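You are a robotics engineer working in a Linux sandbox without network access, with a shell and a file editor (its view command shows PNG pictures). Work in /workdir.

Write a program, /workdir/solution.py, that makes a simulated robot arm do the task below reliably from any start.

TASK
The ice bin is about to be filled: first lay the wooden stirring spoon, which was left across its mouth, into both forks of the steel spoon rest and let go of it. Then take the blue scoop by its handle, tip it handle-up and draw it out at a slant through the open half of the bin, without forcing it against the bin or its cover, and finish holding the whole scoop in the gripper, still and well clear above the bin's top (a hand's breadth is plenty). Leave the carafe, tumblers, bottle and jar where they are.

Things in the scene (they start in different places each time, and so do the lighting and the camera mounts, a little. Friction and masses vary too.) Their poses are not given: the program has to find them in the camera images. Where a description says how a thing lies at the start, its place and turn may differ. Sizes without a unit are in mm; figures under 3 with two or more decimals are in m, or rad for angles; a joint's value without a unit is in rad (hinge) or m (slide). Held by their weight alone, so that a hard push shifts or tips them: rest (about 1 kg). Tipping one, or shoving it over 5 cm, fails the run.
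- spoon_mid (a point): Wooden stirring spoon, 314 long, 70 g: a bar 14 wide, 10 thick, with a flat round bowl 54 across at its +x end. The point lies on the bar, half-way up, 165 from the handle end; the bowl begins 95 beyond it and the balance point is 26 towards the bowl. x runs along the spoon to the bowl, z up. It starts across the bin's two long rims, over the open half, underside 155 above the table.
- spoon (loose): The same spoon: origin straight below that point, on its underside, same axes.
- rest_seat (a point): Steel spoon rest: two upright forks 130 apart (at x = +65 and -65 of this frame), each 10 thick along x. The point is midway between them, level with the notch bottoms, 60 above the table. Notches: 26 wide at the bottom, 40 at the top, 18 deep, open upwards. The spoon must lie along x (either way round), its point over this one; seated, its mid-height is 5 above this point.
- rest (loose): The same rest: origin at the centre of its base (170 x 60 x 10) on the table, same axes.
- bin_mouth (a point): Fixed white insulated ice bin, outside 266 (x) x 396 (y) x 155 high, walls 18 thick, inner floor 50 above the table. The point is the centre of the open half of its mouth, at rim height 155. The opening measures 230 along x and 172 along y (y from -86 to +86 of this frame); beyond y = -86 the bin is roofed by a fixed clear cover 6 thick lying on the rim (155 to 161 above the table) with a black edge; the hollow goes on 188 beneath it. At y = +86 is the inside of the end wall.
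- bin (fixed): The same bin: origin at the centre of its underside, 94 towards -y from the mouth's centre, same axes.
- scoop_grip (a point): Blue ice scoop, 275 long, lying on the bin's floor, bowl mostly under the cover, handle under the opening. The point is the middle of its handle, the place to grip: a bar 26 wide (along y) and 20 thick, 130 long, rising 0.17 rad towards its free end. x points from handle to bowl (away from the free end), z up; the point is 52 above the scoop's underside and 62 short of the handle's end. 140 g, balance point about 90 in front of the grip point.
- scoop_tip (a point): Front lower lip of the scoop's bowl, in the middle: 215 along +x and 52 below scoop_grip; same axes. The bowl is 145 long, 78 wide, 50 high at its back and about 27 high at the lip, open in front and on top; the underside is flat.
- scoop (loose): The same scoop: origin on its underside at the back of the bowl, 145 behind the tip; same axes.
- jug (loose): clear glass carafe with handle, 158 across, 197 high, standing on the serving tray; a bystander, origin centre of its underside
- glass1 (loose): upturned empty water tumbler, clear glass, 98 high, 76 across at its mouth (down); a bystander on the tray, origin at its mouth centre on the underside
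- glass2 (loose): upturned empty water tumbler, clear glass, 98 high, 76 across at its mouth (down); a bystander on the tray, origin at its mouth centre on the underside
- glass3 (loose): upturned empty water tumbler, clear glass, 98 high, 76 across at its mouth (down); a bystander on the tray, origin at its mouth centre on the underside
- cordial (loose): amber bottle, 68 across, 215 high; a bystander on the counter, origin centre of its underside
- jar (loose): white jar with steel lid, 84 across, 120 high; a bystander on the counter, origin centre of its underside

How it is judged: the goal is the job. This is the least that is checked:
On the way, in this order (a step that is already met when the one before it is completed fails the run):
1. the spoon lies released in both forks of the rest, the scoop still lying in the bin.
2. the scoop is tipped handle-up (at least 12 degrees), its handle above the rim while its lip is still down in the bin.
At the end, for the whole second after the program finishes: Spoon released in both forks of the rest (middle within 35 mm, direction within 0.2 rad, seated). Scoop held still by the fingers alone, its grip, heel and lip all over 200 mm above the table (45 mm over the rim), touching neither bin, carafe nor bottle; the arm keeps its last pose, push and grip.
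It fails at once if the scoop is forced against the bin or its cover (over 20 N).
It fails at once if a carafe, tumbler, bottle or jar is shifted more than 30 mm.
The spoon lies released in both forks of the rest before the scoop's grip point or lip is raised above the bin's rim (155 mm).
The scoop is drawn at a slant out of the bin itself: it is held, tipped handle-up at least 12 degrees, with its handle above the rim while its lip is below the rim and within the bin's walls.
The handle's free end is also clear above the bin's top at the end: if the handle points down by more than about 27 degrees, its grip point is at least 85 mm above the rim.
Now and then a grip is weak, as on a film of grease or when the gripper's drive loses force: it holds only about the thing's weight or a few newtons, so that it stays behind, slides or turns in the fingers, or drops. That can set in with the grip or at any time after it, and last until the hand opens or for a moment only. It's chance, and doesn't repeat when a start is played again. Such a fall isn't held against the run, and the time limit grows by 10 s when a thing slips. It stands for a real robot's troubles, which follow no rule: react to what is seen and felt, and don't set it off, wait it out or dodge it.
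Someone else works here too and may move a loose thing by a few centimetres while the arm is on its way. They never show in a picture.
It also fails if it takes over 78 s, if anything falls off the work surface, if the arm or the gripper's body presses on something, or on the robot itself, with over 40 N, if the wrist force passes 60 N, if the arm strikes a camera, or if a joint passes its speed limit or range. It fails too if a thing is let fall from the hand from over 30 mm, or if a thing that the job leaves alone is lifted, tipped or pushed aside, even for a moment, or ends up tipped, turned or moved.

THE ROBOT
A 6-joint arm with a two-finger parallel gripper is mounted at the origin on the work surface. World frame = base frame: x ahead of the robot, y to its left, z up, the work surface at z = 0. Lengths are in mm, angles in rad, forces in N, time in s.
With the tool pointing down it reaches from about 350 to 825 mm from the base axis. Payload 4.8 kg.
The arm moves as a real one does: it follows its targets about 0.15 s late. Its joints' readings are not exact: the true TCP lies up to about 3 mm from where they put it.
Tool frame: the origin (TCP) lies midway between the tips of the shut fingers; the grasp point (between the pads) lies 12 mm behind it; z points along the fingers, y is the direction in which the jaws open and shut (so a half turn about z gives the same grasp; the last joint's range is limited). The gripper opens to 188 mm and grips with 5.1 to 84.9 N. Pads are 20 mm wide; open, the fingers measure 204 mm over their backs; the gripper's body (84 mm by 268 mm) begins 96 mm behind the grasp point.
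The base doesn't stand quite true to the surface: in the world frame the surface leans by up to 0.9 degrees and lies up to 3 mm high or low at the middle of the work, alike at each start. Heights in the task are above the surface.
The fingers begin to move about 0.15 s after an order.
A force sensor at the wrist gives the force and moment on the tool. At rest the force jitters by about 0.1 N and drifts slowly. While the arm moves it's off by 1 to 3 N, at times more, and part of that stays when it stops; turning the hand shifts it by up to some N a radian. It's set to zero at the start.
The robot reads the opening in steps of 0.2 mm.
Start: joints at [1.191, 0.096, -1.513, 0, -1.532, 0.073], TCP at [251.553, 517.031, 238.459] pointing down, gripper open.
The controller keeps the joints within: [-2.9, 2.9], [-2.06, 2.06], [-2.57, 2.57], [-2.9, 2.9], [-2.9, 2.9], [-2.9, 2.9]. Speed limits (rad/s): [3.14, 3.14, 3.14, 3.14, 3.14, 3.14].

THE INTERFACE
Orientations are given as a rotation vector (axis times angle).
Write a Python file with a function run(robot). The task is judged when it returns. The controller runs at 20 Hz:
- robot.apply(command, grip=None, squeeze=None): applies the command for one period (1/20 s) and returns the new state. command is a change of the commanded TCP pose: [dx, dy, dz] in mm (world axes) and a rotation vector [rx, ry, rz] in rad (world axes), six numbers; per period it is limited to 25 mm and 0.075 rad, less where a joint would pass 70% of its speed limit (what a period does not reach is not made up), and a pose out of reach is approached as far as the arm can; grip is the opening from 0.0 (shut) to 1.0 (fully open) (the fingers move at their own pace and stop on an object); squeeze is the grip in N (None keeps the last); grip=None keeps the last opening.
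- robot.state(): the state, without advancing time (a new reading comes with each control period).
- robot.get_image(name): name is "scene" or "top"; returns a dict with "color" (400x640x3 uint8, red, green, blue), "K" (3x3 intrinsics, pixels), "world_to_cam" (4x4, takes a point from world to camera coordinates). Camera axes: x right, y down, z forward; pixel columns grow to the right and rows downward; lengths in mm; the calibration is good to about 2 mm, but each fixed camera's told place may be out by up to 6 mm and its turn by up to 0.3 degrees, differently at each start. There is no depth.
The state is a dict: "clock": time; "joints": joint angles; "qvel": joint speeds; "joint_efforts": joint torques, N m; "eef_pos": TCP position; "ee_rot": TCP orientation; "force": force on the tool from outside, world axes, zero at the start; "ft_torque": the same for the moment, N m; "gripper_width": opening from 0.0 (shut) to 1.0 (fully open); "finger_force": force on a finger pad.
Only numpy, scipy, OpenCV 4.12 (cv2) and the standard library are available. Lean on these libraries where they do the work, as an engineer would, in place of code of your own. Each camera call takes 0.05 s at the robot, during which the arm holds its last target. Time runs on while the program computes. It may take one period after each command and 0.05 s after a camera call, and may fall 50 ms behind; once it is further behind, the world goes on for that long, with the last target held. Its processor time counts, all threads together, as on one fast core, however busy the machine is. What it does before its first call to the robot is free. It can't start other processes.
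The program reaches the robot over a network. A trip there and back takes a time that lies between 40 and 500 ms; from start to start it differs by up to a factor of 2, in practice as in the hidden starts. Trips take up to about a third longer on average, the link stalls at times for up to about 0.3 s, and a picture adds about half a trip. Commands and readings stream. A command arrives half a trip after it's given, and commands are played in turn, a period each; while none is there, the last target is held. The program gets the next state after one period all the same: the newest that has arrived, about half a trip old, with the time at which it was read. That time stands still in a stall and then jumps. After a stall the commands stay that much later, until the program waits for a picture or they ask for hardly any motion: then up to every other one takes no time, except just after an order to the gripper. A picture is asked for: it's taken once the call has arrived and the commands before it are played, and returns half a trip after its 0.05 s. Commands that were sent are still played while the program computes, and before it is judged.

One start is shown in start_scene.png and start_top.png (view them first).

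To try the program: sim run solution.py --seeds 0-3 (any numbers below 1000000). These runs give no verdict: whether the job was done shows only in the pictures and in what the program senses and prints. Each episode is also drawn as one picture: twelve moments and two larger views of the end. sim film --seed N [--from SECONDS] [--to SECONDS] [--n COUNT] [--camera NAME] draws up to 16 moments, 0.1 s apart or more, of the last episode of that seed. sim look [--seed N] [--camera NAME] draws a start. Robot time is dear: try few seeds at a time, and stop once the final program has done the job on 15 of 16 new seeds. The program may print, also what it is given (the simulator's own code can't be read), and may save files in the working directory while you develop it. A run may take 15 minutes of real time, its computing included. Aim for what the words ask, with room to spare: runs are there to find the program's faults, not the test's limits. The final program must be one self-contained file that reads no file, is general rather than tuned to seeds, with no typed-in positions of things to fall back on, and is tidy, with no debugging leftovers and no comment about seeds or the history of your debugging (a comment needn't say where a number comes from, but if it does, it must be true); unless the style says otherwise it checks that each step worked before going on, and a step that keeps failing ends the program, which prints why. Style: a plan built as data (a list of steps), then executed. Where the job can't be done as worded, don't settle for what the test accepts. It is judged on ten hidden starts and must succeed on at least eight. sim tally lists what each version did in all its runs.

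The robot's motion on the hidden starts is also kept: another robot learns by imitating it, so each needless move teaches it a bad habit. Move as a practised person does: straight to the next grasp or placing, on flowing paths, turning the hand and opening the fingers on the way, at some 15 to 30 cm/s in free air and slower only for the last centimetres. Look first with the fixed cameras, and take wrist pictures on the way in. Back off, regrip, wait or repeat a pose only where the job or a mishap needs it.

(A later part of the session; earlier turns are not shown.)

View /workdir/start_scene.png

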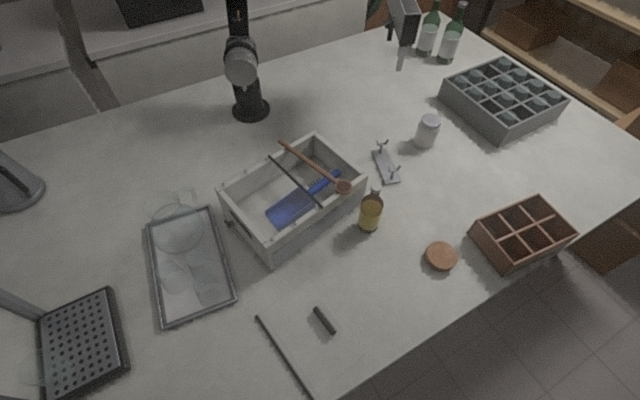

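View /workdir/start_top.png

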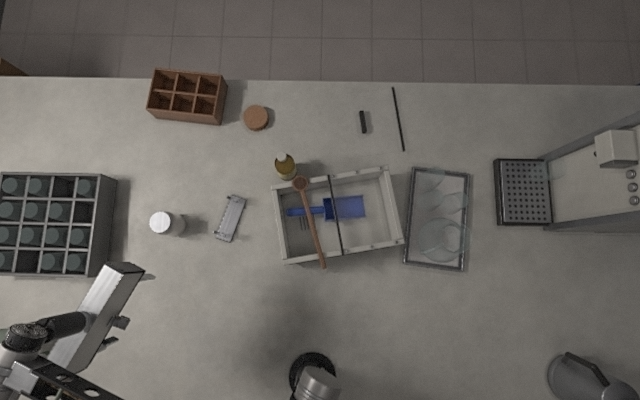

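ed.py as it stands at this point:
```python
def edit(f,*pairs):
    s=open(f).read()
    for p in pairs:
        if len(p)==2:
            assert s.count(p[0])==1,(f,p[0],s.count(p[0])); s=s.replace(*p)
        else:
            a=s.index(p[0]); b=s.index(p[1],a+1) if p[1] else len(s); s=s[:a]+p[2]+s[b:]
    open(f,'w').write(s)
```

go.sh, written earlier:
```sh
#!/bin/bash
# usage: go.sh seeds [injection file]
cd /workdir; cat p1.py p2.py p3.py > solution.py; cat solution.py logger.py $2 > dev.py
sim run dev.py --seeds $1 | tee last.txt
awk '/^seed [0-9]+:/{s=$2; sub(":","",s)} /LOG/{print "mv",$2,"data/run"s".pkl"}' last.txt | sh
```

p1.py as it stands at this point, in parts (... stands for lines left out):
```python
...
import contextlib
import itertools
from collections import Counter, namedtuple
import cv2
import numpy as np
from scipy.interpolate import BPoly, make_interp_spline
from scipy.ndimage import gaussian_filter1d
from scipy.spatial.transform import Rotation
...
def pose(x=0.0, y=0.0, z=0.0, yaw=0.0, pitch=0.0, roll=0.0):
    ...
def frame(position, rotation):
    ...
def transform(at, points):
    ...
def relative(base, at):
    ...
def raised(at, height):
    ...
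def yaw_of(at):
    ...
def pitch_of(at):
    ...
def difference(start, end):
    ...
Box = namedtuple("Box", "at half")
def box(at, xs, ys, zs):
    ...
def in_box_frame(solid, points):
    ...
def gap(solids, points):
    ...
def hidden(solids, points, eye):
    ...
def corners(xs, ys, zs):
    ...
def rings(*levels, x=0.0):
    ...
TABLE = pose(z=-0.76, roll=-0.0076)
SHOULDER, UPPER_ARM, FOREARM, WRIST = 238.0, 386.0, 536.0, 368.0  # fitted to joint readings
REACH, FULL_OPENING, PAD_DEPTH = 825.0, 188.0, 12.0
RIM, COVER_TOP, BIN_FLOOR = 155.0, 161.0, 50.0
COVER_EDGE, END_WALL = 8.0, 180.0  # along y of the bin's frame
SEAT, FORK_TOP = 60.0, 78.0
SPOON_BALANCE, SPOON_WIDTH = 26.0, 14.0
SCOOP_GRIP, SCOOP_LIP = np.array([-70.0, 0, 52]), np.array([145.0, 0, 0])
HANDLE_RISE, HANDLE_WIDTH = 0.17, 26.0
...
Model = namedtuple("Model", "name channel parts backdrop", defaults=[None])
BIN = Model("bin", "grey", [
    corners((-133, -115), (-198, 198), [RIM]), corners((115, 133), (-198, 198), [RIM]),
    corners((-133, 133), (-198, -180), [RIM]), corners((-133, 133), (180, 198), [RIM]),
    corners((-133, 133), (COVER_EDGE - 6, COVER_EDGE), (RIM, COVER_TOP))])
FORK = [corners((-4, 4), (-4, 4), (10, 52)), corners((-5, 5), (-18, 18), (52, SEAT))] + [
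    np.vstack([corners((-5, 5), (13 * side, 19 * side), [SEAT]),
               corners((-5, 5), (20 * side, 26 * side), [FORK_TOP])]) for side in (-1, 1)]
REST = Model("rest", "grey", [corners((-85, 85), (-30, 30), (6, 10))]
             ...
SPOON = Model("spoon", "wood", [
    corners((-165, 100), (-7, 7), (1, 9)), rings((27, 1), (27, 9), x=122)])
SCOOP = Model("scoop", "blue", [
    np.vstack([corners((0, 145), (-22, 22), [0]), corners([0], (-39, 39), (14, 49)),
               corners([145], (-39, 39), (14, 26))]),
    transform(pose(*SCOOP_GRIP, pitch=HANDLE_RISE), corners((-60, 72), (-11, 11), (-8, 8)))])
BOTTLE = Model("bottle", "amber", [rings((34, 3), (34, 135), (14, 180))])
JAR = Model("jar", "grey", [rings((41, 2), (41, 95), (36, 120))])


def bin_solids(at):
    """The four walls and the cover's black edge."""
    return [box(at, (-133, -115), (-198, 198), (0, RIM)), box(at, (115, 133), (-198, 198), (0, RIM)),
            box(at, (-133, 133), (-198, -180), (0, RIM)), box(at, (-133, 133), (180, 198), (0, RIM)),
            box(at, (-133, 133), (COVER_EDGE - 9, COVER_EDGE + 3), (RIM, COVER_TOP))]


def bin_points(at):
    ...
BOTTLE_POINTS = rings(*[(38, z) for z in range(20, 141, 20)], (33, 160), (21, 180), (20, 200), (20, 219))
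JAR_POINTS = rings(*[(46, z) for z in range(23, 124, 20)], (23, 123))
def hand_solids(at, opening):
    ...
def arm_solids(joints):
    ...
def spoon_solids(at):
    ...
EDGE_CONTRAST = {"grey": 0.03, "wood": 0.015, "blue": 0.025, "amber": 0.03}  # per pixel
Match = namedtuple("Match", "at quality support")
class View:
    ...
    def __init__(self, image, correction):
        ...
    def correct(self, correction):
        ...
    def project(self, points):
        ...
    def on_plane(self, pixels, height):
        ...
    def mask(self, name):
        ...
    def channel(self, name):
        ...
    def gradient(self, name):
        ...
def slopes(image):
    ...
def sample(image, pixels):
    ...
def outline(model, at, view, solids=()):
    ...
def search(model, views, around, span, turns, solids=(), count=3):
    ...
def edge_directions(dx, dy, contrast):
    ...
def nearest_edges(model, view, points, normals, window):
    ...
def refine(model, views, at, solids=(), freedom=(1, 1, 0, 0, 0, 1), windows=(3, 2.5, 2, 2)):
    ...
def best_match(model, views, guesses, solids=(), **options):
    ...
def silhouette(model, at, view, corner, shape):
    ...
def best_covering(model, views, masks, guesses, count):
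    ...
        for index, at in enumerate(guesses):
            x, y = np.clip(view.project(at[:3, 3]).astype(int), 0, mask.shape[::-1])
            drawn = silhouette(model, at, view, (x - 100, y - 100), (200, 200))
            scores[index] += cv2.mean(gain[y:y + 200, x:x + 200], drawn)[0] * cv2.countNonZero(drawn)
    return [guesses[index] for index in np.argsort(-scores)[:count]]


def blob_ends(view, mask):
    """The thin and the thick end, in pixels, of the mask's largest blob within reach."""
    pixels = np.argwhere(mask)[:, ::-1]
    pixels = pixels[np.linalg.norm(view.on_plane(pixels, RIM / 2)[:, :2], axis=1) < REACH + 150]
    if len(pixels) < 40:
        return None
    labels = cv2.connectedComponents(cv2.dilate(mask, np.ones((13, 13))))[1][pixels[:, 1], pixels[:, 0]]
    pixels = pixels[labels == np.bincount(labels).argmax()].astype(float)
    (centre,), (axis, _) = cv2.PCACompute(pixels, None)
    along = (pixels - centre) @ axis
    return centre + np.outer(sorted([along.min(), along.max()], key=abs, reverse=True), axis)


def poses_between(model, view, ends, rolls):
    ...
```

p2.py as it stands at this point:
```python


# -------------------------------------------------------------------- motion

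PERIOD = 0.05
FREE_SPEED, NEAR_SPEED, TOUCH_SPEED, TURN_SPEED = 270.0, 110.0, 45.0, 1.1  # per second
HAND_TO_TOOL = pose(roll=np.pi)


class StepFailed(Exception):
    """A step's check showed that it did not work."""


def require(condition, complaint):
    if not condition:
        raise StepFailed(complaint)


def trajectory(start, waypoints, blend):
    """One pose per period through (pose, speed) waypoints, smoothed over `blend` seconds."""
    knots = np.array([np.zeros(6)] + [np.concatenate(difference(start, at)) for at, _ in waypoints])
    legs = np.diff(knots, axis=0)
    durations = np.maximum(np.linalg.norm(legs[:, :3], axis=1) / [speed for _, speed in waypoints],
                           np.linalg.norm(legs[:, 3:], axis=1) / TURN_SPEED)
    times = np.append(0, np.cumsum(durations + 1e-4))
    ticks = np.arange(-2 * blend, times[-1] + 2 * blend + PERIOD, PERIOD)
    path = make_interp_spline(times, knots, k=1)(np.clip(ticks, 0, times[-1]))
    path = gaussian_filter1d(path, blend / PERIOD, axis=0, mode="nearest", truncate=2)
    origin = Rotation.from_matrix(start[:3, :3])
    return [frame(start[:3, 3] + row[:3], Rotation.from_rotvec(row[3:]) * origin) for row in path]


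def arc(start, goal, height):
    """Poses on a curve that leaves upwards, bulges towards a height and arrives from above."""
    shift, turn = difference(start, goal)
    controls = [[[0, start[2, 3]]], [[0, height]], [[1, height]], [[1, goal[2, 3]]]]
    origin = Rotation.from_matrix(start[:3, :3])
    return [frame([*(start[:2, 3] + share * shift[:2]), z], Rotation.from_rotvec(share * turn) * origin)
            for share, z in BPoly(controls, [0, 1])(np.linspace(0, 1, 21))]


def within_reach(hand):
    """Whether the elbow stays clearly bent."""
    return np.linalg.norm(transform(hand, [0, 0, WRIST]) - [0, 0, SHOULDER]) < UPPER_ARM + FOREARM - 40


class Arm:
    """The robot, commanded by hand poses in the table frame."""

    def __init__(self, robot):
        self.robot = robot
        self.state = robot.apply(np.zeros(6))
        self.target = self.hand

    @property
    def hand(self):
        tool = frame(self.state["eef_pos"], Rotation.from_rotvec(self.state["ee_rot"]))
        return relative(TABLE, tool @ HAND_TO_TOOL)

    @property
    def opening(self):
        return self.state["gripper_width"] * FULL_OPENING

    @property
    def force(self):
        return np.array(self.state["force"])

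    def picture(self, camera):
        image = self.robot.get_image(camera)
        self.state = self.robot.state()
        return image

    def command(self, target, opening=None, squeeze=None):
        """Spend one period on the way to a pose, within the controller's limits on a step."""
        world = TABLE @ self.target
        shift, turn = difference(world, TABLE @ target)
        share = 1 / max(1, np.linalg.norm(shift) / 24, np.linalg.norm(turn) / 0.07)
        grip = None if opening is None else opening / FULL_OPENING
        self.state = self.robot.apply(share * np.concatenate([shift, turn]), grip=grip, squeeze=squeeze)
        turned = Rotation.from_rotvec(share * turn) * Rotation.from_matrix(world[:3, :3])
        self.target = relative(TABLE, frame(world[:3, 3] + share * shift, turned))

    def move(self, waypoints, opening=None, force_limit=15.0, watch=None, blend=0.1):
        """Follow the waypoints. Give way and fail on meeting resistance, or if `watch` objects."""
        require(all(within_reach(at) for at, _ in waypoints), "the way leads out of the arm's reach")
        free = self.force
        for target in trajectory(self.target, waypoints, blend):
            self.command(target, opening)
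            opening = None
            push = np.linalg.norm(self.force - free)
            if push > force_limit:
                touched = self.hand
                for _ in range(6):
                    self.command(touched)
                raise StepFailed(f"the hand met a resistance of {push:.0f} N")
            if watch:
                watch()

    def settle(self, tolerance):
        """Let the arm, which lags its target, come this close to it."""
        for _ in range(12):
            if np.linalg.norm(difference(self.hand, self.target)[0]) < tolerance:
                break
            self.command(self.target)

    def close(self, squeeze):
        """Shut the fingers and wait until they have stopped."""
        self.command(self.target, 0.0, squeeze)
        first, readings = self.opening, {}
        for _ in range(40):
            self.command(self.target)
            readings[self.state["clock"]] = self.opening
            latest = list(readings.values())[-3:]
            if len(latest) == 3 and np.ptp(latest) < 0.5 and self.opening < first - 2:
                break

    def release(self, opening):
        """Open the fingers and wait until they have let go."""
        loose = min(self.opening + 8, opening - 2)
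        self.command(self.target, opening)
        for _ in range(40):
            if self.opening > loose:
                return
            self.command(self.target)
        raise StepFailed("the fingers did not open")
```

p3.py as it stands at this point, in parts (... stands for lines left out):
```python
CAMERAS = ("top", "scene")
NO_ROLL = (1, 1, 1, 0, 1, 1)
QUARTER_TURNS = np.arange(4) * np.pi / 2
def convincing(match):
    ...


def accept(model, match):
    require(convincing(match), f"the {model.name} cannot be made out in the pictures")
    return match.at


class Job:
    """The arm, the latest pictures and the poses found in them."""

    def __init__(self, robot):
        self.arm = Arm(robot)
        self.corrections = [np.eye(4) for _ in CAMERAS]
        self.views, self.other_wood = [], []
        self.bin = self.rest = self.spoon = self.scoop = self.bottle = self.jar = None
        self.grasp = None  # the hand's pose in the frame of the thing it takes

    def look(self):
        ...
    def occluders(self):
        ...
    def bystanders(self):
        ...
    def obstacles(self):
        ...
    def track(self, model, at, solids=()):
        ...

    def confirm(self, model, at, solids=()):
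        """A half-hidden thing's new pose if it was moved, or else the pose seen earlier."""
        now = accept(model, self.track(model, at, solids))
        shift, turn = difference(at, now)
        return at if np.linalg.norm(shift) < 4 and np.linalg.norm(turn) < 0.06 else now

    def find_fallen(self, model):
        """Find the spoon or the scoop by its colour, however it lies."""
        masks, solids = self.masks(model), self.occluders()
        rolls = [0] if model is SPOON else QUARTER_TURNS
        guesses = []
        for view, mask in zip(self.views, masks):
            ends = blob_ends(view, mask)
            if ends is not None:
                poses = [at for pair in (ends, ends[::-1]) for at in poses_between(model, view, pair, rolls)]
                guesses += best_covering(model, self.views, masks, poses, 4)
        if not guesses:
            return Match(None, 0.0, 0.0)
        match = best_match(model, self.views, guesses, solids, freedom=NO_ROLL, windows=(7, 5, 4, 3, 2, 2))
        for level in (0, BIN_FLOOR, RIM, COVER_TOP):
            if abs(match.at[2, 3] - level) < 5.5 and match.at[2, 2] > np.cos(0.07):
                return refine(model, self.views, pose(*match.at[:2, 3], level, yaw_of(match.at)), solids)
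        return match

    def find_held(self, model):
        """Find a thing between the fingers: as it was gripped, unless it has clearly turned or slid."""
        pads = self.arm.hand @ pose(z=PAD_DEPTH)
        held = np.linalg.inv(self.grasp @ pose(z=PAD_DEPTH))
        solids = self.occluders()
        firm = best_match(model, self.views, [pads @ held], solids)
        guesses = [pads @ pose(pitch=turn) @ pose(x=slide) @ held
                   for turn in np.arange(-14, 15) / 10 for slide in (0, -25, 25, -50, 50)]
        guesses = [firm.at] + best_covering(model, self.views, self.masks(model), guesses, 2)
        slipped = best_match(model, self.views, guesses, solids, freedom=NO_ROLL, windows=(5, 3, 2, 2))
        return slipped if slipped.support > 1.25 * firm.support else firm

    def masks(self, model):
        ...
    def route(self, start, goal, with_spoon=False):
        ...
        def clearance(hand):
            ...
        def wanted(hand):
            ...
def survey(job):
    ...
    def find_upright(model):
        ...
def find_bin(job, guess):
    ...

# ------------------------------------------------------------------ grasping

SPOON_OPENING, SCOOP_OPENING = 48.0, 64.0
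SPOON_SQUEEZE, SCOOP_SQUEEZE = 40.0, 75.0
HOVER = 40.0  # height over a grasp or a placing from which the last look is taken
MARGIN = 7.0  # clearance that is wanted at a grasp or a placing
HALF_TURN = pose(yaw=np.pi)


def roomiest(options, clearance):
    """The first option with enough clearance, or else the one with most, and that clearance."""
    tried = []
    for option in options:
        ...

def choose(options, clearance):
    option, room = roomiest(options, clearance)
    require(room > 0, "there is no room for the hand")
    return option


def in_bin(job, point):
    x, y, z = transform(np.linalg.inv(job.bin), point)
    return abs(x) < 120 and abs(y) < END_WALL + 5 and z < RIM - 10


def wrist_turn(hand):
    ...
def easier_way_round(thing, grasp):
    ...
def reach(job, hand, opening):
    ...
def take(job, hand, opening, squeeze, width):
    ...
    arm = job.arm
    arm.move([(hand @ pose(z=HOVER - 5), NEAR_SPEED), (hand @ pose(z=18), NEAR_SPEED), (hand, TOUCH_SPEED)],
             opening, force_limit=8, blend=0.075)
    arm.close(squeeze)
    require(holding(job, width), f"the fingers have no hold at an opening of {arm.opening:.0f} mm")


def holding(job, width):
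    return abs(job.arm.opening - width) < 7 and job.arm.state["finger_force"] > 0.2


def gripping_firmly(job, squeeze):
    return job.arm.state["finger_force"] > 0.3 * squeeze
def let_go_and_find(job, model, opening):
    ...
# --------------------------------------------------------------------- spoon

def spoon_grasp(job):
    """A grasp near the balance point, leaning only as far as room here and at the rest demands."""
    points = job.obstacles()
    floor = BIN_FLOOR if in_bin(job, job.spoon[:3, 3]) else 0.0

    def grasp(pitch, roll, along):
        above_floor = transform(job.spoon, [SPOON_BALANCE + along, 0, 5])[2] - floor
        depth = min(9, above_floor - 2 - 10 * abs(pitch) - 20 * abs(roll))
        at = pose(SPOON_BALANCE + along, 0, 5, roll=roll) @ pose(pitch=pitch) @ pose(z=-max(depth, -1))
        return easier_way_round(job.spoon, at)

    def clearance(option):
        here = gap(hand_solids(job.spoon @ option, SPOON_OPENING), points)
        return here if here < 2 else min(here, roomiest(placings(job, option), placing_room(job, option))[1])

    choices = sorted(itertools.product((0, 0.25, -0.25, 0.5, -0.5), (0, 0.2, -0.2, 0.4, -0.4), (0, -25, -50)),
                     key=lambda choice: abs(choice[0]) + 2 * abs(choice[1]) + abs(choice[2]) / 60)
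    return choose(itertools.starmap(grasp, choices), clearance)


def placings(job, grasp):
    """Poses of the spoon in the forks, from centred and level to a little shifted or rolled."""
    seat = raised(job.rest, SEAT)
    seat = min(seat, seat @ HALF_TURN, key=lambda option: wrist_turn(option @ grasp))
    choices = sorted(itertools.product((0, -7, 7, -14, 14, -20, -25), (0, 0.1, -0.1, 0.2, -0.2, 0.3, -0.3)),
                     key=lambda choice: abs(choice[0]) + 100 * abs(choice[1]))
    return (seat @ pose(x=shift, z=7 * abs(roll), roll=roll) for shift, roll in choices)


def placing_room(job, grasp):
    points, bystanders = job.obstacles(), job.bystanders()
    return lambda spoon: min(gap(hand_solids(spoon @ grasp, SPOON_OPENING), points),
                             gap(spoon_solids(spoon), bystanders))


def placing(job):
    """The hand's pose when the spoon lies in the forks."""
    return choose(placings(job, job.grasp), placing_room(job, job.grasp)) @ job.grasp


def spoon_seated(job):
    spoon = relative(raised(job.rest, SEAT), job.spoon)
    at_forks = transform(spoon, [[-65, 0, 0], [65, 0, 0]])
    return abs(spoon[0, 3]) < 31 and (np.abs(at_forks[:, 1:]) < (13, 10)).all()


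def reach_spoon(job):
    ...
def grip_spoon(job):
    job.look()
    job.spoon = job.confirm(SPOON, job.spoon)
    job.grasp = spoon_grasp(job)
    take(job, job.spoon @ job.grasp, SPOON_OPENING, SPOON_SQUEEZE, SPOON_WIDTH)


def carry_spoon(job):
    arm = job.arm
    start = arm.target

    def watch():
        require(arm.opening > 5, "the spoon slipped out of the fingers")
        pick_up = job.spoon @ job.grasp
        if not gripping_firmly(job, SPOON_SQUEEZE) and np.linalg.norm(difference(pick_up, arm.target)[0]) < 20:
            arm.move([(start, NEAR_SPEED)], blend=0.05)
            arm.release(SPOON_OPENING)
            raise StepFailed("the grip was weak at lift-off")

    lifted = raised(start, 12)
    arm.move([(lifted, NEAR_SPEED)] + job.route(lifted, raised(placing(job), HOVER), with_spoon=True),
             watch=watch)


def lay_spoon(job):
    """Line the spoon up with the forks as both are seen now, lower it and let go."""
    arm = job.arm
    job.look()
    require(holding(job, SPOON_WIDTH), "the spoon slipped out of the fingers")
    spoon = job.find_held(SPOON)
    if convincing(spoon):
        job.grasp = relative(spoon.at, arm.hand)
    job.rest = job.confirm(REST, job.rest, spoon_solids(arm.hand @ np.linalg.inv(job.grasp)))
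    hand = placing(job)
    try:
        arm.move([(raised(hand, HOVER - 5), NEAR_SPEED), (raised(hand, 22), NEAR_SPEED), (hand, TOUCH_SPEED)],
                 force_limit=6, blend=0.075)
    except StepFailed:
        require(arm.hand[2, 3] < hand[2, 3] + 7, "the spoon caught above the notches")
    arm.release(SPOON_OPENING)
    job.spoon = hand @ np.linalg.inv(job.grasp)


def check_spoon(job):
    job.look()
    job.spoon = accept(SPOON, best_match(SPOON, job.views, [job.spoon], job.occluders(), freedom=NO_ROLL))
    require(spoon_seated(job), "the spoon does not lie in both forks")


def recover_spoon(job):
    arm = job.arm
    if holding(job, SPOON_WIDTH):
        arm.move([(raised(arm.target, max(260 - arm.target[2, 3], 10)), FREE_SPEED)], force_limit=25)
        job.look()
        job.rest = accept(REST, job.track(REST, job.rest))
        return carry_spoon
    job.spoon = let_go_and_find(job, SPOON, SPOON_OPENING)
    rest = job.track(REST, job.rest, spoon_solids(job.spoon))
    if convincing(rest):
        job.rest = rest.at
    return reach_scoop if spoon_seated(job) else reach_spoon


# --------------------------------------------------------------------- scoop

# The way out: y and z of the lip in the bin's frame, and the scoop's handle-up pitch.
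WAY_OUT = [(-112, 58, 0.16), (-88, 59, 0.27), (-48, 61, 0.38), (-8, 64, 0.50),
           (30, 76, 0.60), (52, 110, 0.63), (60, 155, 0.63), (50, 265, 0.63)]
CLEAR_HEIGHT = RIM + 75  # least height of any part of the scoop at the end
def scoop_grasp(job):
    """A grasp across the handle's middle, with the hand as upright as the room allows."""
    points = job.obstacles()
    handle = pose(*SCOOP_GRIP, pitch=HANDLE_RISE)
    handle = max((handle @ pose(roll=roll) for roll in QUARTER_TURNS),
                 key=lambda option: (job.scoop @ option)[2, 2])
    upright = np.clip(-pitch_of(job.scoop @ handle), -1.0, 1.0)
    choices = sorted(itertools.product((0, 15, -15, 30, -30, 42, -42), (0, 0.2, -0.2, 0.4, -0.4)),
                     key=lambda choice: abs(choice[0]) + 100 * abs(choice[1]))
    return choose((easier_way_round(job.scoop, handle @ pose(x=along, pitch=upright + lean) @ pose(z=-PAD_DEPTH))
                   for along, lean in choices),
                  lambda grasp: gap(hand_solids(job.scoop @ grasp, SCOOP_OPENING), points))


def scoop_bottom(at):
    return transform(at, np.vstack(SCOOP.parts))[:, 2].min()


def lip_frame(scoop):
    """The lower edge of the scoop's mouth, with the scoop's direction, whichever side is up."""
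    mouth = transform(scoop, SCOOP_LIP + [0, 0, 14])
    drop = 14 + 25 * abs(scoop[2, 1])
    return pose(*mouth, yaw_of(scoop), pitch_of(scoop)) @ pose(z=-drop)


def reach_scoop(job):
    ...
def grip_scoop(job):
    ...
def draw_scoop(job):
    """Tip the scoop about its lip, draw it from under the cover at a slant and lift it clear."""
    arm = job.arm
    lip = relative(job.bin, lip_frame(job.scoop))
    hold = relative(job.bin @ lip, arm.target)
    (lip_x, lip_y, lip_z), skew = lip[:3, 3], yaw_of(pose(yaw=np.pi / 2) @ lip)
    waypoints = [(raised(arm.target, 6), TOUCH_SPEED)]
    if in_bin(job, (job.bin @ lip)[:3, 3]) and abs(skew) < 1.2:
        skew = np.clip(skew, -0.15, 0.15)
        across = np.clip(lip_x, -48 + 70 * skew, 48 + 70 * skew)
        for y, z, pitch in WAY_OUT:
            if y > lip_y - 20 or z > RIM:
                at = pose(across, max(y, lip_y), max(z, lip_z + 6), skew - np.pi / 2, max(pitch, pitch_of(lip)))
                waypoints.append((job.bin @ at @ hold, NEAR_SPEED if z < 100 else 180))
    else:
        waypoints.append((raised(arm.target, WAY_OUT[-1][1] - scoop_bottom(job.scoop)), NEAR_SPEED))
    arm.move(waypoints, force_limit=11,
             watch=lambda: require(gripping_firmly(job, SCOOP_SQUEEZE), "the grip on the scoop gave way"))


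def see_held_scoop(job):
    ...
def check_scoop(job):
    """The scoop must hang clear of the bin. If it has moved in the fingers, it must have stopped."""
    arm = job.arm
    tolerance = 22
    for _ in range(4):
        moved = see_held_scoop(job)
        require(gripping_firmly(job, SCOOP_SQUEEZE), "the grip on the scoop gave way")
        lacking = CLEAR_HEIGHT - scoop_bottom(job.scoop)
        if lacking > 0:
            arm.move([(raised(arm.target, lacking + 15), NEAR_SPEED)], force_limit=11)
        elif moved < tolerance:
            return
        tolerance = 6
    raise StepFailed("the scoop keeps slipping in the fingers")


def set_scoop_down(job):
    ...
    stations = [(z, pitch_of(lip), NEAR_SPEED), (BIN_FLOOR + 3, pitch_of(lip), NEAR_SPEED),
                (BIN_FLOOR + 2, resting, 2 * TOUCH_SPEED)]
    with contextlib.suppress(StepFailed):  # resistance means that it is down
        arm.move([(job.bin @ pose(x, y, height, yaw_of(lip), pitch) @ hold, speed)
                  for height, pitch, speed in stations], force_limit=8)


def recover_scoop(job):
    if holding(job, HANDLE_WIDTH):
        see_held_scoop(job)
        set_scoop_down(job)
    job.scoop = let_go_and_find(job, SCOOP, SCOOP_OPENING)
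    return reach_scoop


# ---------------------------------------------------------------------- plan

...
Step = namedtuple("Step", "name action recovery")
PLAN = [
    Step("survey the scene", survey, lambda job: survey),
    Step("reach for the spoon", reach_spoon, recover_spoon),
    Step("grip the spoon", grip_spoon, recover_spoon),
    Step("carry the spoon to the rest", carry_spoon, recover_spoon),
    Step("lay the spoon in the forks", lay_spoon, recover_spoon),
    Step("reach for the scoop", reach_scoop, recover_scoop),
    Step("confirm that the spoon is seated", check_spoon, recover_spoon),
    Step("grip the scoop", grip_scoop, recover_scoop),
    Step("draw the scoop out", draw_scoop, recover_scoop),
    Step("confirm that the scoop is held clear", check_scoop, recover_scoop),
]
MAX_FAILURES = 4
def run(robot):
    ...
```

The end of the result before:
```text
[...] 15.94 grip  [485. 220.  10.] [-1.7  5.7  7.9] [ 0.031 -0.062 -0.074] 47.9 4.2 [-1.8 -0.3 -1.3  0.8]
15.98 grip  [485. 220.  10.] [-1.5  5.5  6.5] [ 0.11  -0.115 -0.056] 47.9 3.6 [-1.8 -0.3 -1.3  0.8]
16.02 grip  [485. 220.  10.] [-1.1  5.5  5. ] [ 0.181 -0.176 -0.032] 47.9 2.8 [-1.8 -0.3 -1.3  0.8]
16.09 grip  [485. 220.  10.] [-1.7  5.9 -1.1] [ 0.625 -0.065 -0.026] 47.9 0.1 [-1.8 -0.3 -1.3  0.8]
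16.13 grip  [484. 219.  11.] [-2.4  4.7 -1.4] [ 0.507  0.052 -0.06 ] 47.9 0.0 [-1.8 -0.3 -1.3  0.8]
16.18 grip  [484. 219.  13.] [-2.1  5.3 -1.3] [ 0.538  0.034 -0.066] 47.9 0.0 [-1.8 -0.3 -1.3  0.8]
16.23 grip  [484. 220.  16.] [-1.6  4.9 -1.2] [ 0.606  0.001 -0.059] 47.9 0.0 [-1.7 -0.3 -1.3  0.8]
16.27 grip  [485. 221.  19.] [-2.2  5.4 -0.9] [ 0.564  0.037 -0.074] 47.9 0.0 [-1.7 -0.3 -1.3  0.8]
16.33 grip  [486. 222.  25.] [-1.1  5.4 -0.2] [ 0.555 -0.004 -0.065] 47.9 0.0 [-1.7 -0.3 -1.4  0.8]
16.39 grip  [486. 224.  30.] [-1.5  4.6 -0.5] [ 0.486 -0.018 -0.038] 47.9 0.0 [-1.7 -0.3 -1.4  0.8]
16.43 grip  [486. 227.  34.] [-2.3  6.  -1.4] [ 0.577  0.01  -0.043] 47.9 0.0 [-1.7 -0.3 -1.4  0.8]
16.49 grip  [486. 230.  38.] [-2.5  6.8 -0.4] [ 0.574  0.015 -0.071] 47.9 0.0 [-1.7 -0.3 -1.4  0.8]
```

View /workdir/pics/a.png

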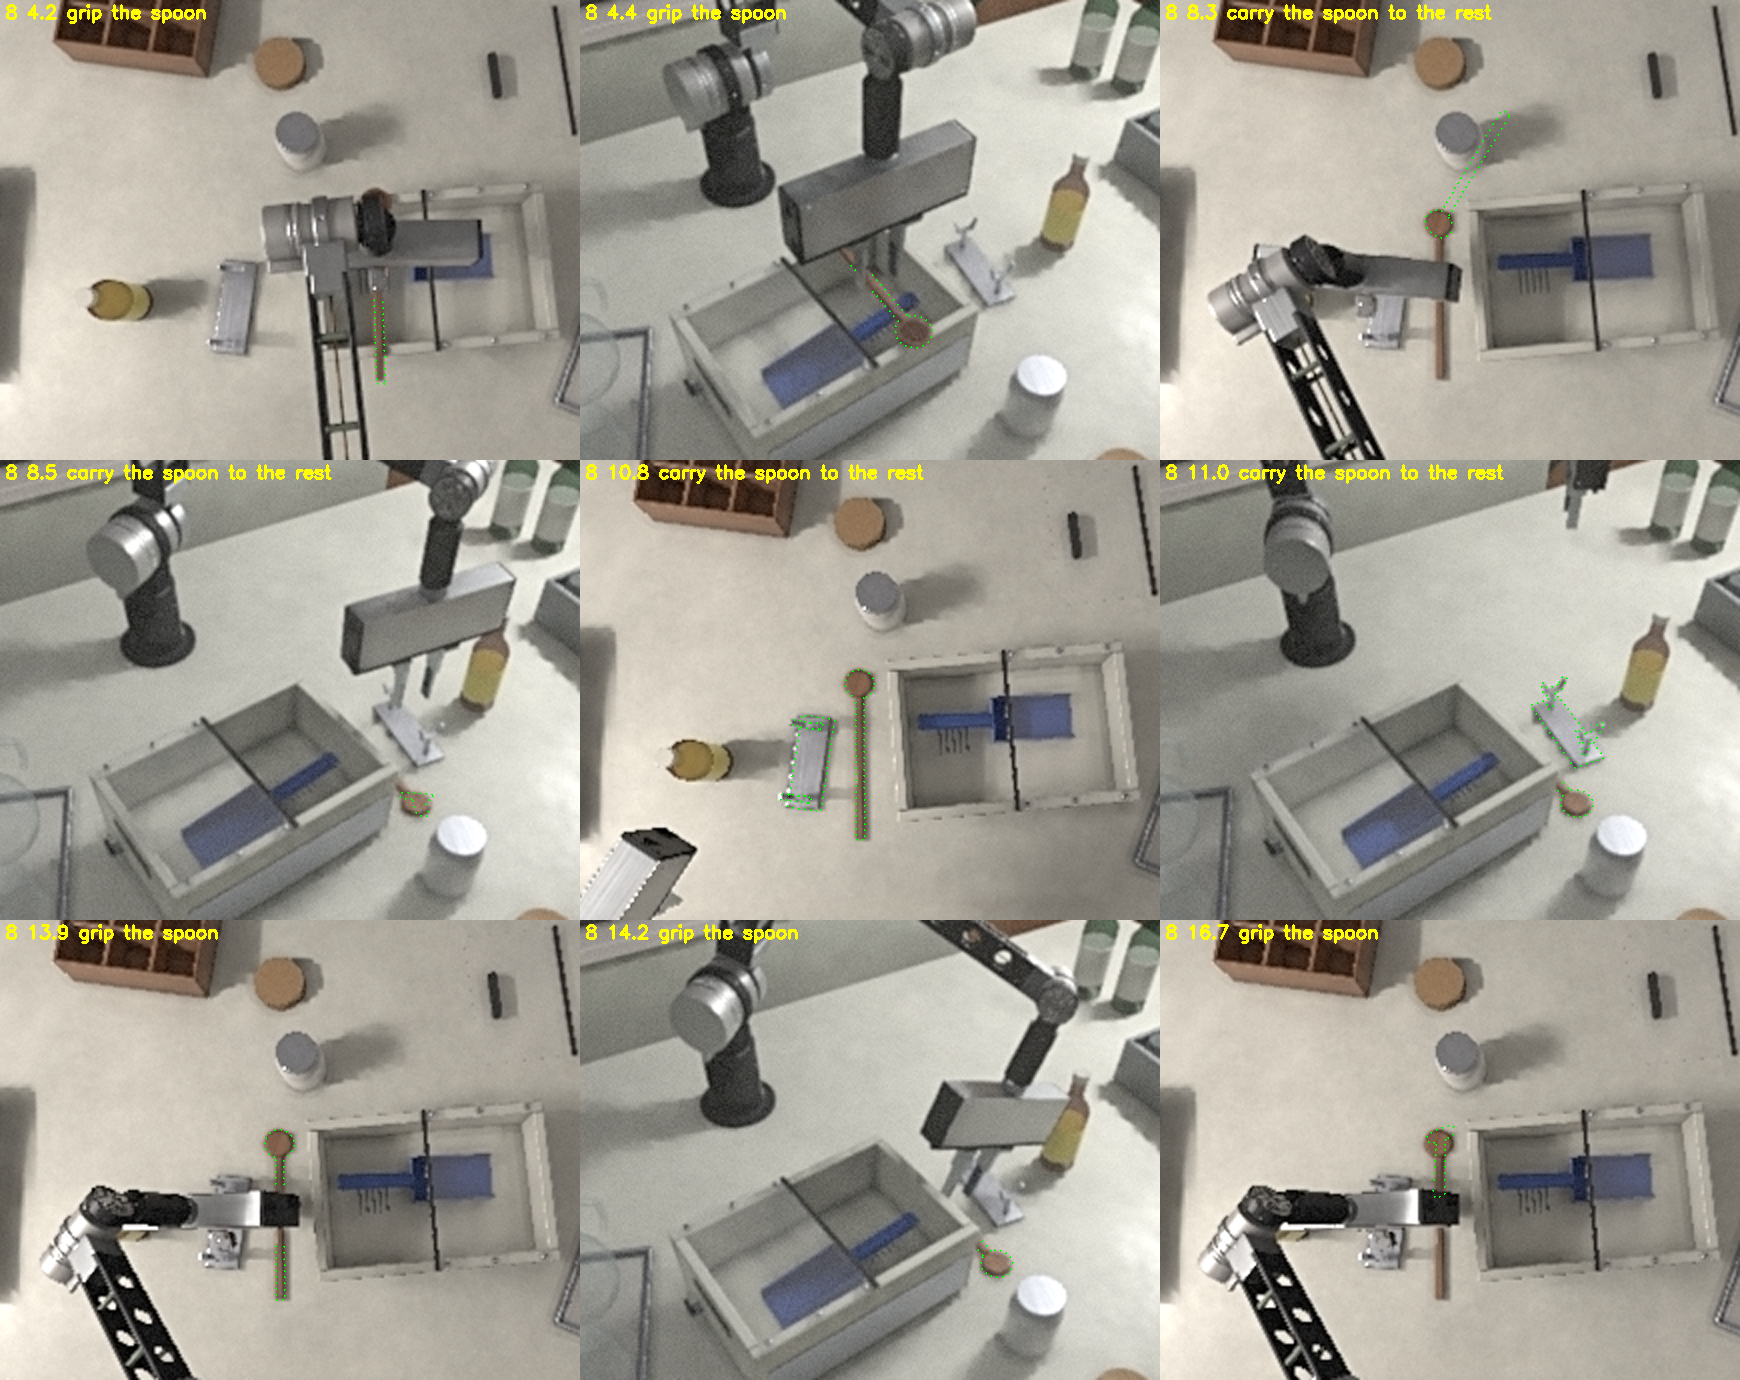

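```bash
cd /workdir; grep -c "def regrip" p3.py; python3 - <<'E'
from ed import edit
edit('p1.py',
("def blob_ends(view, mask):\n    \"\"\"The thin and the thick end, in pixels, of the mask's largest blob within reach.\"\"\"",
 "def blob_ends(view, mask, bridge=13):\n    \"\"\"The thin and the thick end of the largest blob within reach, bridging gaps of some pixels.\"\"\""),
("np.ones((13, 13))))[1][pixels[:, 1], pixels[:, 0]]","np.ones((bridge, bridge))))[1]\n    labels = labels[pixels[:, 1], pixels[:, 0]]"))
edit('p2.py',
('''    """Whether the elbow''','''

class Arm''','''    """Whether the elbow stays clearly bent, yet short of folding up."""
    return 310 < np.linalg.norm(transform(hand, [0, 0, WRIST]) - [0, 0, SHOULDER]) < UPPER_ARM + FOREARM - 40
'''),
('''                touched = self.hand
                for _ in range(6):
                    self.command(touched)''','''                relieved = pose(*3 * (self.force - free) / push) @ self.hand
                for _ in range(6):
                    self.command(relieved)'''))
edit('p3.py',
("class Job:",'''def plainest(expected, unrestricted):
    """The match that assumes the expected height and slope, unless the other is clearly better."""
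    return unrestricted if unrestricted.support > 1.2 * expected.support else expected


class Job:'''),
("        self.grasp = None  #","        self.spoon_seen_seated = False\n        self.pick_up = None  # the hand's pose when it last shut\n        self.grasp = None  #"),
('''        now = accept(model, self.track(model, at, solids))
''','''        match = self.track(model, at, solids)
        if not convincing(match) and self.out_of_sight(model, at, solids):
            return at
        now = accept(model, match)
'''),
("    def find_fallen(",'''    def out_of_sight(self, model, at, solids=()):
        solids = self.occluders() + list(solids)
        return sum(len(outline(model, at, view, solids)[0]) for view in self.views) < 60

    def find_fallen('''),
('''        for view, mask in zip(self.views, masks):
            ends = blob_ends(view, mask)
            if ends is not None:
                poses = [at for pair in (ends, ends[::-1]) for at in poses_between(model, view, pair, rolls)]
                guesses += best_covering(model, self.views, masks, poses, 4)
''','''        for view, mask in zip(self.views, masks):
            blobs = [blob_ends(view, mask, bridge) for bridge in (13, 45)]
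            for ends in np.unique([ends for ends in blobs if ends is not None], axis=0):
                poses = [at for pair in (ends, ends[::-1]) for at in poses_between(model, view, pair, rolls)]
                guesses += best_covering(model, self.views, masks, poses, 3)
'''),
("        for level in (0, BIN_FLOOR","    def find_held",'''        level = min((0, BIN_FLOOR if model is SCOOP else SEAT, RIM), key=lambda z: abs(z - match.at[2, 3]))
        if abs(match.at[2, 3] - level) < 12 and match.at[2, 2] > np.cos(0.12):
            lying = pose(*match.at[:2, 3], level, yaw_of(match.at))
            match = plainest(refine(model, self.views, lying, solids), match)
        return match._replace(at=raised(match.at, max(0, -lowest_point(model, match.at))))

'''),
("        return slipped if slipped.support > 1.25 * firm.support else firm","        return plainest(firm, slipped)"),
("def take(","def holding(",'''def fingertip_lift(job, hand, opening):
    """How much higher the hand must be for its fingertips to clear the table or the bin's floor."""
    floor = BIN_FLOOR if in_bin(job, hand[:3, 3]) else 0.0
    tips = transform(hand, corners((-10, 10), (-opening / 2 - 8, opening / 2 + 8), [0]))
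    return max(0.0, floor + 1.5 - tips[:, 2].min())


def take(job, hand, opening, squeeze, width):
    """Come down on a grasp, going sideways first if the thing was moved, and shut the fingers."""
    arm = job.arm
    lift = fingertip_lift(job, hand, opening)
    arm.move([(hand @ pose(z=HOVER - 5), NEAR_SPEED), (hand @ pose(z=18), NEAR_SPEED),
              (raised(hand, lift), TOUCH_SPEED)], opening, force_limit=8, blend=0.075)
    if lift > 1:  # a leaning hand gets lower only as its fingers narrow
        arm.move([(hand, TOUCH_SPEED / 3)], width + 3, force_limit=12)
    job.pick_up = hand
    shut(job, squeeze, width)


def shut(job, squeeze, width):
    job.arm.close(squeeze)
    require(holding(job, width), f"the fingers have no hold at an opening of {job.arm.opening:.0f} mm")


def barely_lifted(job):
    return job.pick_up is not None and np.linalg.norm(difference(job.pick_up, job.arm.target)[0]) < 20


def regrip(job, squeeze, width):
    """Go back to where the thing was picked up, open a little and take hold afresh."""
    job.arm.move([(job.pick_up, TOUCH_SPEED)], blend=0.05)
    job.arm.release(width + 24)
    shut(job, squeeze, width)


'''),
('''    floor = BIN_FLOOR if in_bin(job, job.spoon[:3, 3])''',"def placings(",'''
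    def grasp(pitch, roll, along):
        at = pose(SPOON_BALANCE + along, 0, 5, roll=roll) @ pose(pitch=pitch) @ pose(z=-9)
        lift = fingertip_lift(job, job.spoon @ at, SPOON_WIDTH)
        return easier_way_round(job.spoon, at @ pose(z=lift))

    def clearance(option):
        if not within_reach(job.spoon @ option):
            return UNREACHABLE
        here = gap(hand_solids(job.spoon @ option, SPOON_OPENING), points)
        return here if here <= 0 else min(here, roomiest(placings(job, option), placing_room(job, option))[1])

    choices = itertools.product((0, 0.25, -0.25, 0.5, -0.5, 0.75, -0.75), (0, 0.15, -0.15, 0.3, -0.3),
                                (0, -25, -50, -115, -145, -170))
    choices = sorted(choices, key=lambda choice: abs(choice[0]) + 4 * abs(choice[1]) + abs(choice[2]) / 100)
    return choose(itertools.starmap(grasp, choices), clearance)


'''),
('''    return lambda spoon: min(gap(hand_solids(spoon @ grasp, SPOON_OPENING), points),
                             gap(spoon_solids(spoon), bystanders))''','''
    def clearance(spoon):
        if not within_reach(spoon @ grasp):
            return UNREACHABLE
        return min(gap(hand_solids(spoon @ grasp, SPOON_OPENING), points), gap(spoon_solids(spoon), bystanders))

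    return clearance'''),
("HALF_TURN = pose","UNREACHABLE = -1000.0  # stands for the clearance of a pose out of reach\nHALF_TURN = pose"),
("def carry_spoon(","def lay_spoon(",'''def carry_spoon(job):
    def watch():
        require(job.arm.opening > 5, "the spoon slipped out of the fingers")
        require(gripping_firmly(job, SPOON_SQUEEZE) or not barely_lifted(job), "the grip was weak at lift-off")

    job.spoon_seen_seated = False
    lifted = job.arm.target @ pose(z=12)
    route = job.route(lifted, raised(placing(job), HOVER), with_spoon=True)
    job.arm.move([(lifted, NEAR_SPEED)] + route, watch=watch)


'''),
("def check_spoon(","        arm.move([(raised(arm.target, max(260",'''def check_spoon(job):
    job.look()
    if job.spoon_seen_seated and job.out_of_sight(SPOON, job.spoon):
        return
    level = best_match(SPOON, job.views, [job.spoon], job.occluders())
    sloping = best_match(SPOON, job.views, [job.spoon], job.occluders(), freedom=NO_ROLL)
    job.spoon = accept(SPOON, plainest(level, sloping))
    job.spoon_seen_seated = spoon_seated(job)
    require(job.spoon_seen_seated, "the spoon does not lie in both forks")


def recover_spoon(job):
    arm = job.arm
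    if holding(job, SPOON_WIDTH) and barely_lifted(job):
        regrip(job, SPOON_SQUEEZE, SPOON_WIDTH)
        return carry_spoon
    if holding(job, SPOON_WIDTH):
'''),
("    return reach_scoop if spoon_seated(job) else reach_spoon","    job.spoon_seen_seated = spoon_seated(job)\n    return reach_scoop if job.spoon_seen_seated else reach_spoon"),
("abs(spoon[0, 3]) < 31","abs(spoon[0, 3]) < 33"),
("def scoop_bottom(","def lip_frame",""),
("- scoop_bottom(job.scoop)), NEAR","- lowest_point(SCOOP, job.scoop)), NEAR"),("scoop_bottom(job.scoop)","lowest_point(SCOOP, job.scoop)"),
('''def recover_scoop(job):
''','''def recover_scoop(job):
    if holding(job, HANDLE_WIDTH) and barely_lifted(job):
        regrip(job, SCOOP_SQUEEZE, HANDLE_WIDTH)
        return draw_scoop
'''))
# the spoon's own room at the rest does not depend on the grasp: do not let it drive the grasp search
edit('p3.py',
("def placings(","def spoon_seated(",'''def placing_for(job, grasp):
    """The hand's pose with the spoon in the forks, shifted or rolled only for room; and that room."""
    seat = raised(job.rest, SEAT)
    seat = min(seat, seat @ HALF_TURN, key=lambda option: wrist_turn(option @ grasp))
    points, bystanders = job.obstacles(), job.bystanders()
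    spoon, room = roomiest((seat @ pose(x=shift) for shift in (0, -6, 6, -12, 12, -18, -22, -26)),
                           lambda option: gap(spoon_solids(option), bystanders))
    if room < -2:
        return spoon @ grasp, room
    return roomiest((spoon @ pose(z=7 * abs(roll), roll=roll) @ grasp
                     for roll in (0, 0.1, -0.1, 0.2, -0.2, 0.3, -0.3)),
                    lambda hand: hand_room(hand, SPOON_OPENING, points))


def placing(job):
    hand, room = placing_for(job, job.grasp)
    require(room > 0, "there is no room to lay the spoon in the rest")
    return hand


'''),
('''        if not within_reach(job.spoon @ option):''','''    choices = itertools.product((0, 0.25''','''        here = hand_room(job.spoon @ option, SPOON_OPENING, points)
        return here if here <= 0 else min(here, placing_for(job, option)[1])

'''),
("UNREACHABLE = -1000.0  # stands for the clearance of a pose out of reach\n",""),
("def in_bin(",'''def hand_room(hand, opening, points):
    return gap(hand_solids(hand, opening), points) if within_reach(hand) else -REACH


def in_bin('''),
("gap(hand_solids(job.scoop @ grasp, SCOOP_OPENING), points))","hand_room(job.scoop @ grasp, SCOOP_OPENING, points))"))
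edit('p1.py',("def bin_solids(",'''def lowest_point(model, at):
    return transform(at, np.vstack(model.parts))[:, 2].min()


def bin_solids('''))
E
sed 's/draw/draw/;s/==14/==24/g' inj_a.py > inj_d.py; sed "s/carry/draw/;s/==17/==58/g;s/return 0.2/return 0.3/" inj_c.py > inj_e.py
F='1,2p;/INJECT\|Could\|Trace/,$p'; ./go.sh 8 inj_c.py | sed -n "$F"; ./go.sh 6 inj_d.py | sed -n "$F"; ./go.sh 10 inj_e.py | sed -n "$F"
```

```text
0
seed 8: ran (30.54 s, 1.75 s of it while the program computed)
  peaks (forces smoothed over 0.04 s; joint_speed as a share of its limit): {'wrist_N': 5.6, 'joint_speed': 0.59}; upsets: ['rest was moved 16 mm at 7.6 s']
    INJECT drop
    Could not carry the spoon to the rest: the spoon slipped out of the fingers.
          spoon (506.0 221.7 -9.6 y0.04 p-0.08 r0.00) q0.88 n104
          spoon (505.7 221.1 -7.7 y0.04 p-0.06 r-0.00) q0.91 n146
          rest (483.1 307.6 0.0 y-0.07 p-0.00 r0.00) q0.73 n211
    11.6 reach for the spoon hand(246.7 433.9 290.2 y1.06 p0.00 r-0.00) w47.9
    13.9 grip the spoon hand(351.9 203.4 57.4 y0.01 p-0.24 r0.15) w47.9
          spoon (505.0 219.8 0.0 y0.05 p-0.00 r0.00) q0.93 n142
    16.5 carry the spoon to the rest hand(361.8 211.0 5.8 y0.01 p-0.24 r0.15) w13.0
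    18.2 lay the spoon in the forks hand(340.6 310.8 127.7 y-0.10 p-0.24 r0.15) w13.0
          spoon (485.5 304.5 100.2 y-0.06 p0.00 r-0.00) q0.79 n179
          spoon (484.5 308.8 86.8 y-0.07 p-0.02 r-0.00) q0.85 n194
          rest (482.7 307.8 0.0 y-0.07 p-0.00 r0.00) q0.75 n169
    20.4 reach for the scoop hand(338.6 318.8 66.3 y-0.11 p-0.25 r0.15) w21.2
    22.8 confirm that the spoon is seated hand(541.4 58.0 154.1 y1.56 p-0.01 r-0.01) w64.0
          spoon (483.4 307.1 60.0 y-0.06 p-0.00 r0.00) q0.82 n197
          spoon (483.7 309.4 53.2 y-0.08 p-0.05 r0.00) q0.86 n203
    23.4 grip the scoop hand(554.6 45.5 130.6 y1.65 p0.00 r-0.01) w64.0
          scoop (559.4 -19.3 50.0 y-1.46 p-0.00 r0.00) q0.72 n104
    25.1 draw the scoop out hand(553.6 46.7 90.3 y1.65 p0.00 r-0.00) w25.6
    28.4 confirm that the scoop is held clear hand(538.9 152.0 387.8 y1.66 p-0.63 r-0.01) w25.6
          scoop (547.1 115.0 351.8 y-1.49 p0.63 r0.00) q0.81 n127
          scoop (544.4 118.7 351.5 y-1.52 p0.66 r-0.02) q0.81 n127
    Done: the spoon lies in its rest and the scoop is held clear of the bin.
seed 8 drawn, picture: /workdir/pics/film_24_8.png
1 run
seed 6: ran (32.59 s, 1.93 s of it while the program computed)
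  peaks (forces smoothed over 0.04 s; joint_speed as a share of its limit): {'wrist_N': 3.11, 'joint_speed': 0.47}
    INJECT weak
    Could not draw the scoop out: the grip on the scoop gave way.
          scoop (591.9 -17.5 116.8 y-1.59 p0.40 r0.03) q0.54 n64
          scoop (590.4 -15.7 114.6 y-1.60 p0.43 r0.02) q0.57 n65
          scoop (590.1 -0.4 94.9 y-1.66 p0.39 r-0.03) q0.71 n77
          scoop (586.0 0.7 86.4 y-1.62 p0.32 r-0.00) q0.75 n187
    23.5 reach for the scoop hand(236.2 440.2 290.7 y1.08 p-0.00 r-0.00) w64.0
    26.2 confirm that the spoon is seated hand(589.6 48.5 194.5 y1.52 p0.00 r-0.01) w64.0
          spoon (467.9 302.5 60.0 y0.28 p-0.00 r0.00) q0.70 n126
          spoon (467.6 303.7 54.8 y0.26 p-0.09 r0.00) q0.69 n125
    26.6 grip the scoop hand(590.0 48.9 186.7 y1.52 p0.00 r-0.00) w64.0
          scoop (585.8 1.4 86.7 y-1.62 p0.32 r-0.00) q0.76 n128
    28.3 draw the scoop out hand(589.6 49.4 146.0 y1.52 p0.00 r-0.00) w25.6
    30.8 confirm that the scoop is held clear hand(589.6 90.4 415.5 y1.52 p-0.30 r-0.01) w25.6
          scoop (588.6 63.6 353.4 y-1.63 p0.63 r-0.00) q0.61 n96
          scoop (599.0 52.9 366.0 y-1.74 p0.75 r-0.08) q0.63 n100
    Done: the spoon lies in its rest and the scoop is held clear of the bin.
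seed 6 drawn, picture: /workdir/pics/film_25_6.png
1 run
seed 10: ran (31.12 s, 1.77 s of it while the program computed)
  peaks (forces smoothed over 0.04 s; joint_speed as a share of its limit): {'wrist_N': 3.08, 'joint_speed': 0.45}
    INJECT drop
    Could not draw the scoop out: the grip on the scoop gave way.
    Could not draw the scoop out: the scoop slipped out of the fingers.
          scoop (595.1 -48.9 91.1 y-1.66 p0.33 r0.02) q0.78 n116
    18.5 reach for the scoop hand(607.5 85.5 421.4 y1.52 p-0.63 r-0.00) w63.7
    20.3 confirm that the spoon is seated hand(599.2 1.5 199.4 y1.48 p-0.00 r-0.03) w64.0
          spoon (461.7 274.2 60.0 y0.43 p0.00 r-0.00) q0.84 n179
          spoon (461.6 274.2 59.5 y0.43 p-0.02 r0.00) q0.84 n179
    20.6 grip the scoop hand(598.6 0.0 192.5 y1.48 p0.00 r-0.03) w64.0
          scoop (592.4 -45.7 89.5 y-1.66 p0.33 r0.03) q0.72 n124
    Could not grip the scoop: the fingers have no hold at an opening of 0 mm.
          scoop (601.3 -66.8 48.1 y-1.71 p0.05 r0.04) q0.74 n138
    23.4 reach for the scoop hand(596.4 1.6 149.9 y1.48 p0.00 r-0.03) w63.1
    24.1 confirm that the spoon is seated hand(606.0 2.1 132.3 y1.46 p0.00 r-0.01) w64.0
          spoon (461.7 274.2 60.0 y0.43 p0.00 r-0.00) q0.85 n196
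          spoon (461.6 274.2 59.7 y0.43 p-0.01 r0.00) q0.85 n196
    24.3 grip the scoop hand(609.1 -0.3 130.3 y1.45 p0.00 r-0.01) w64.0
          scoop (600.0 -67.7 50.0 y-1.69 p-0.00 r0.00) q0.72 n133
    26.0 draw the scoop out hand(609.2 0.8 90.4 y1.45 p0.00 r-0.00) w25.6
    29.1 confirm that the scoop is held clear hand(619.1 89.8 391.0 y1.46 p-0.63 r-0.01) w25.6
          scoop (619.4 51.4 351.1 y-1.68 p0.63 r0.01) q0.61 n89
          scoop (616.6 56.1 350.4 y-1.72 p0.67 r-0.02) q0.70 n101
    Done: the spoon lies in its rest and the scoop is held clear of the bin.
seed 10 drawn, picture: /workdir/pics/film_26_10.png
1 run
```

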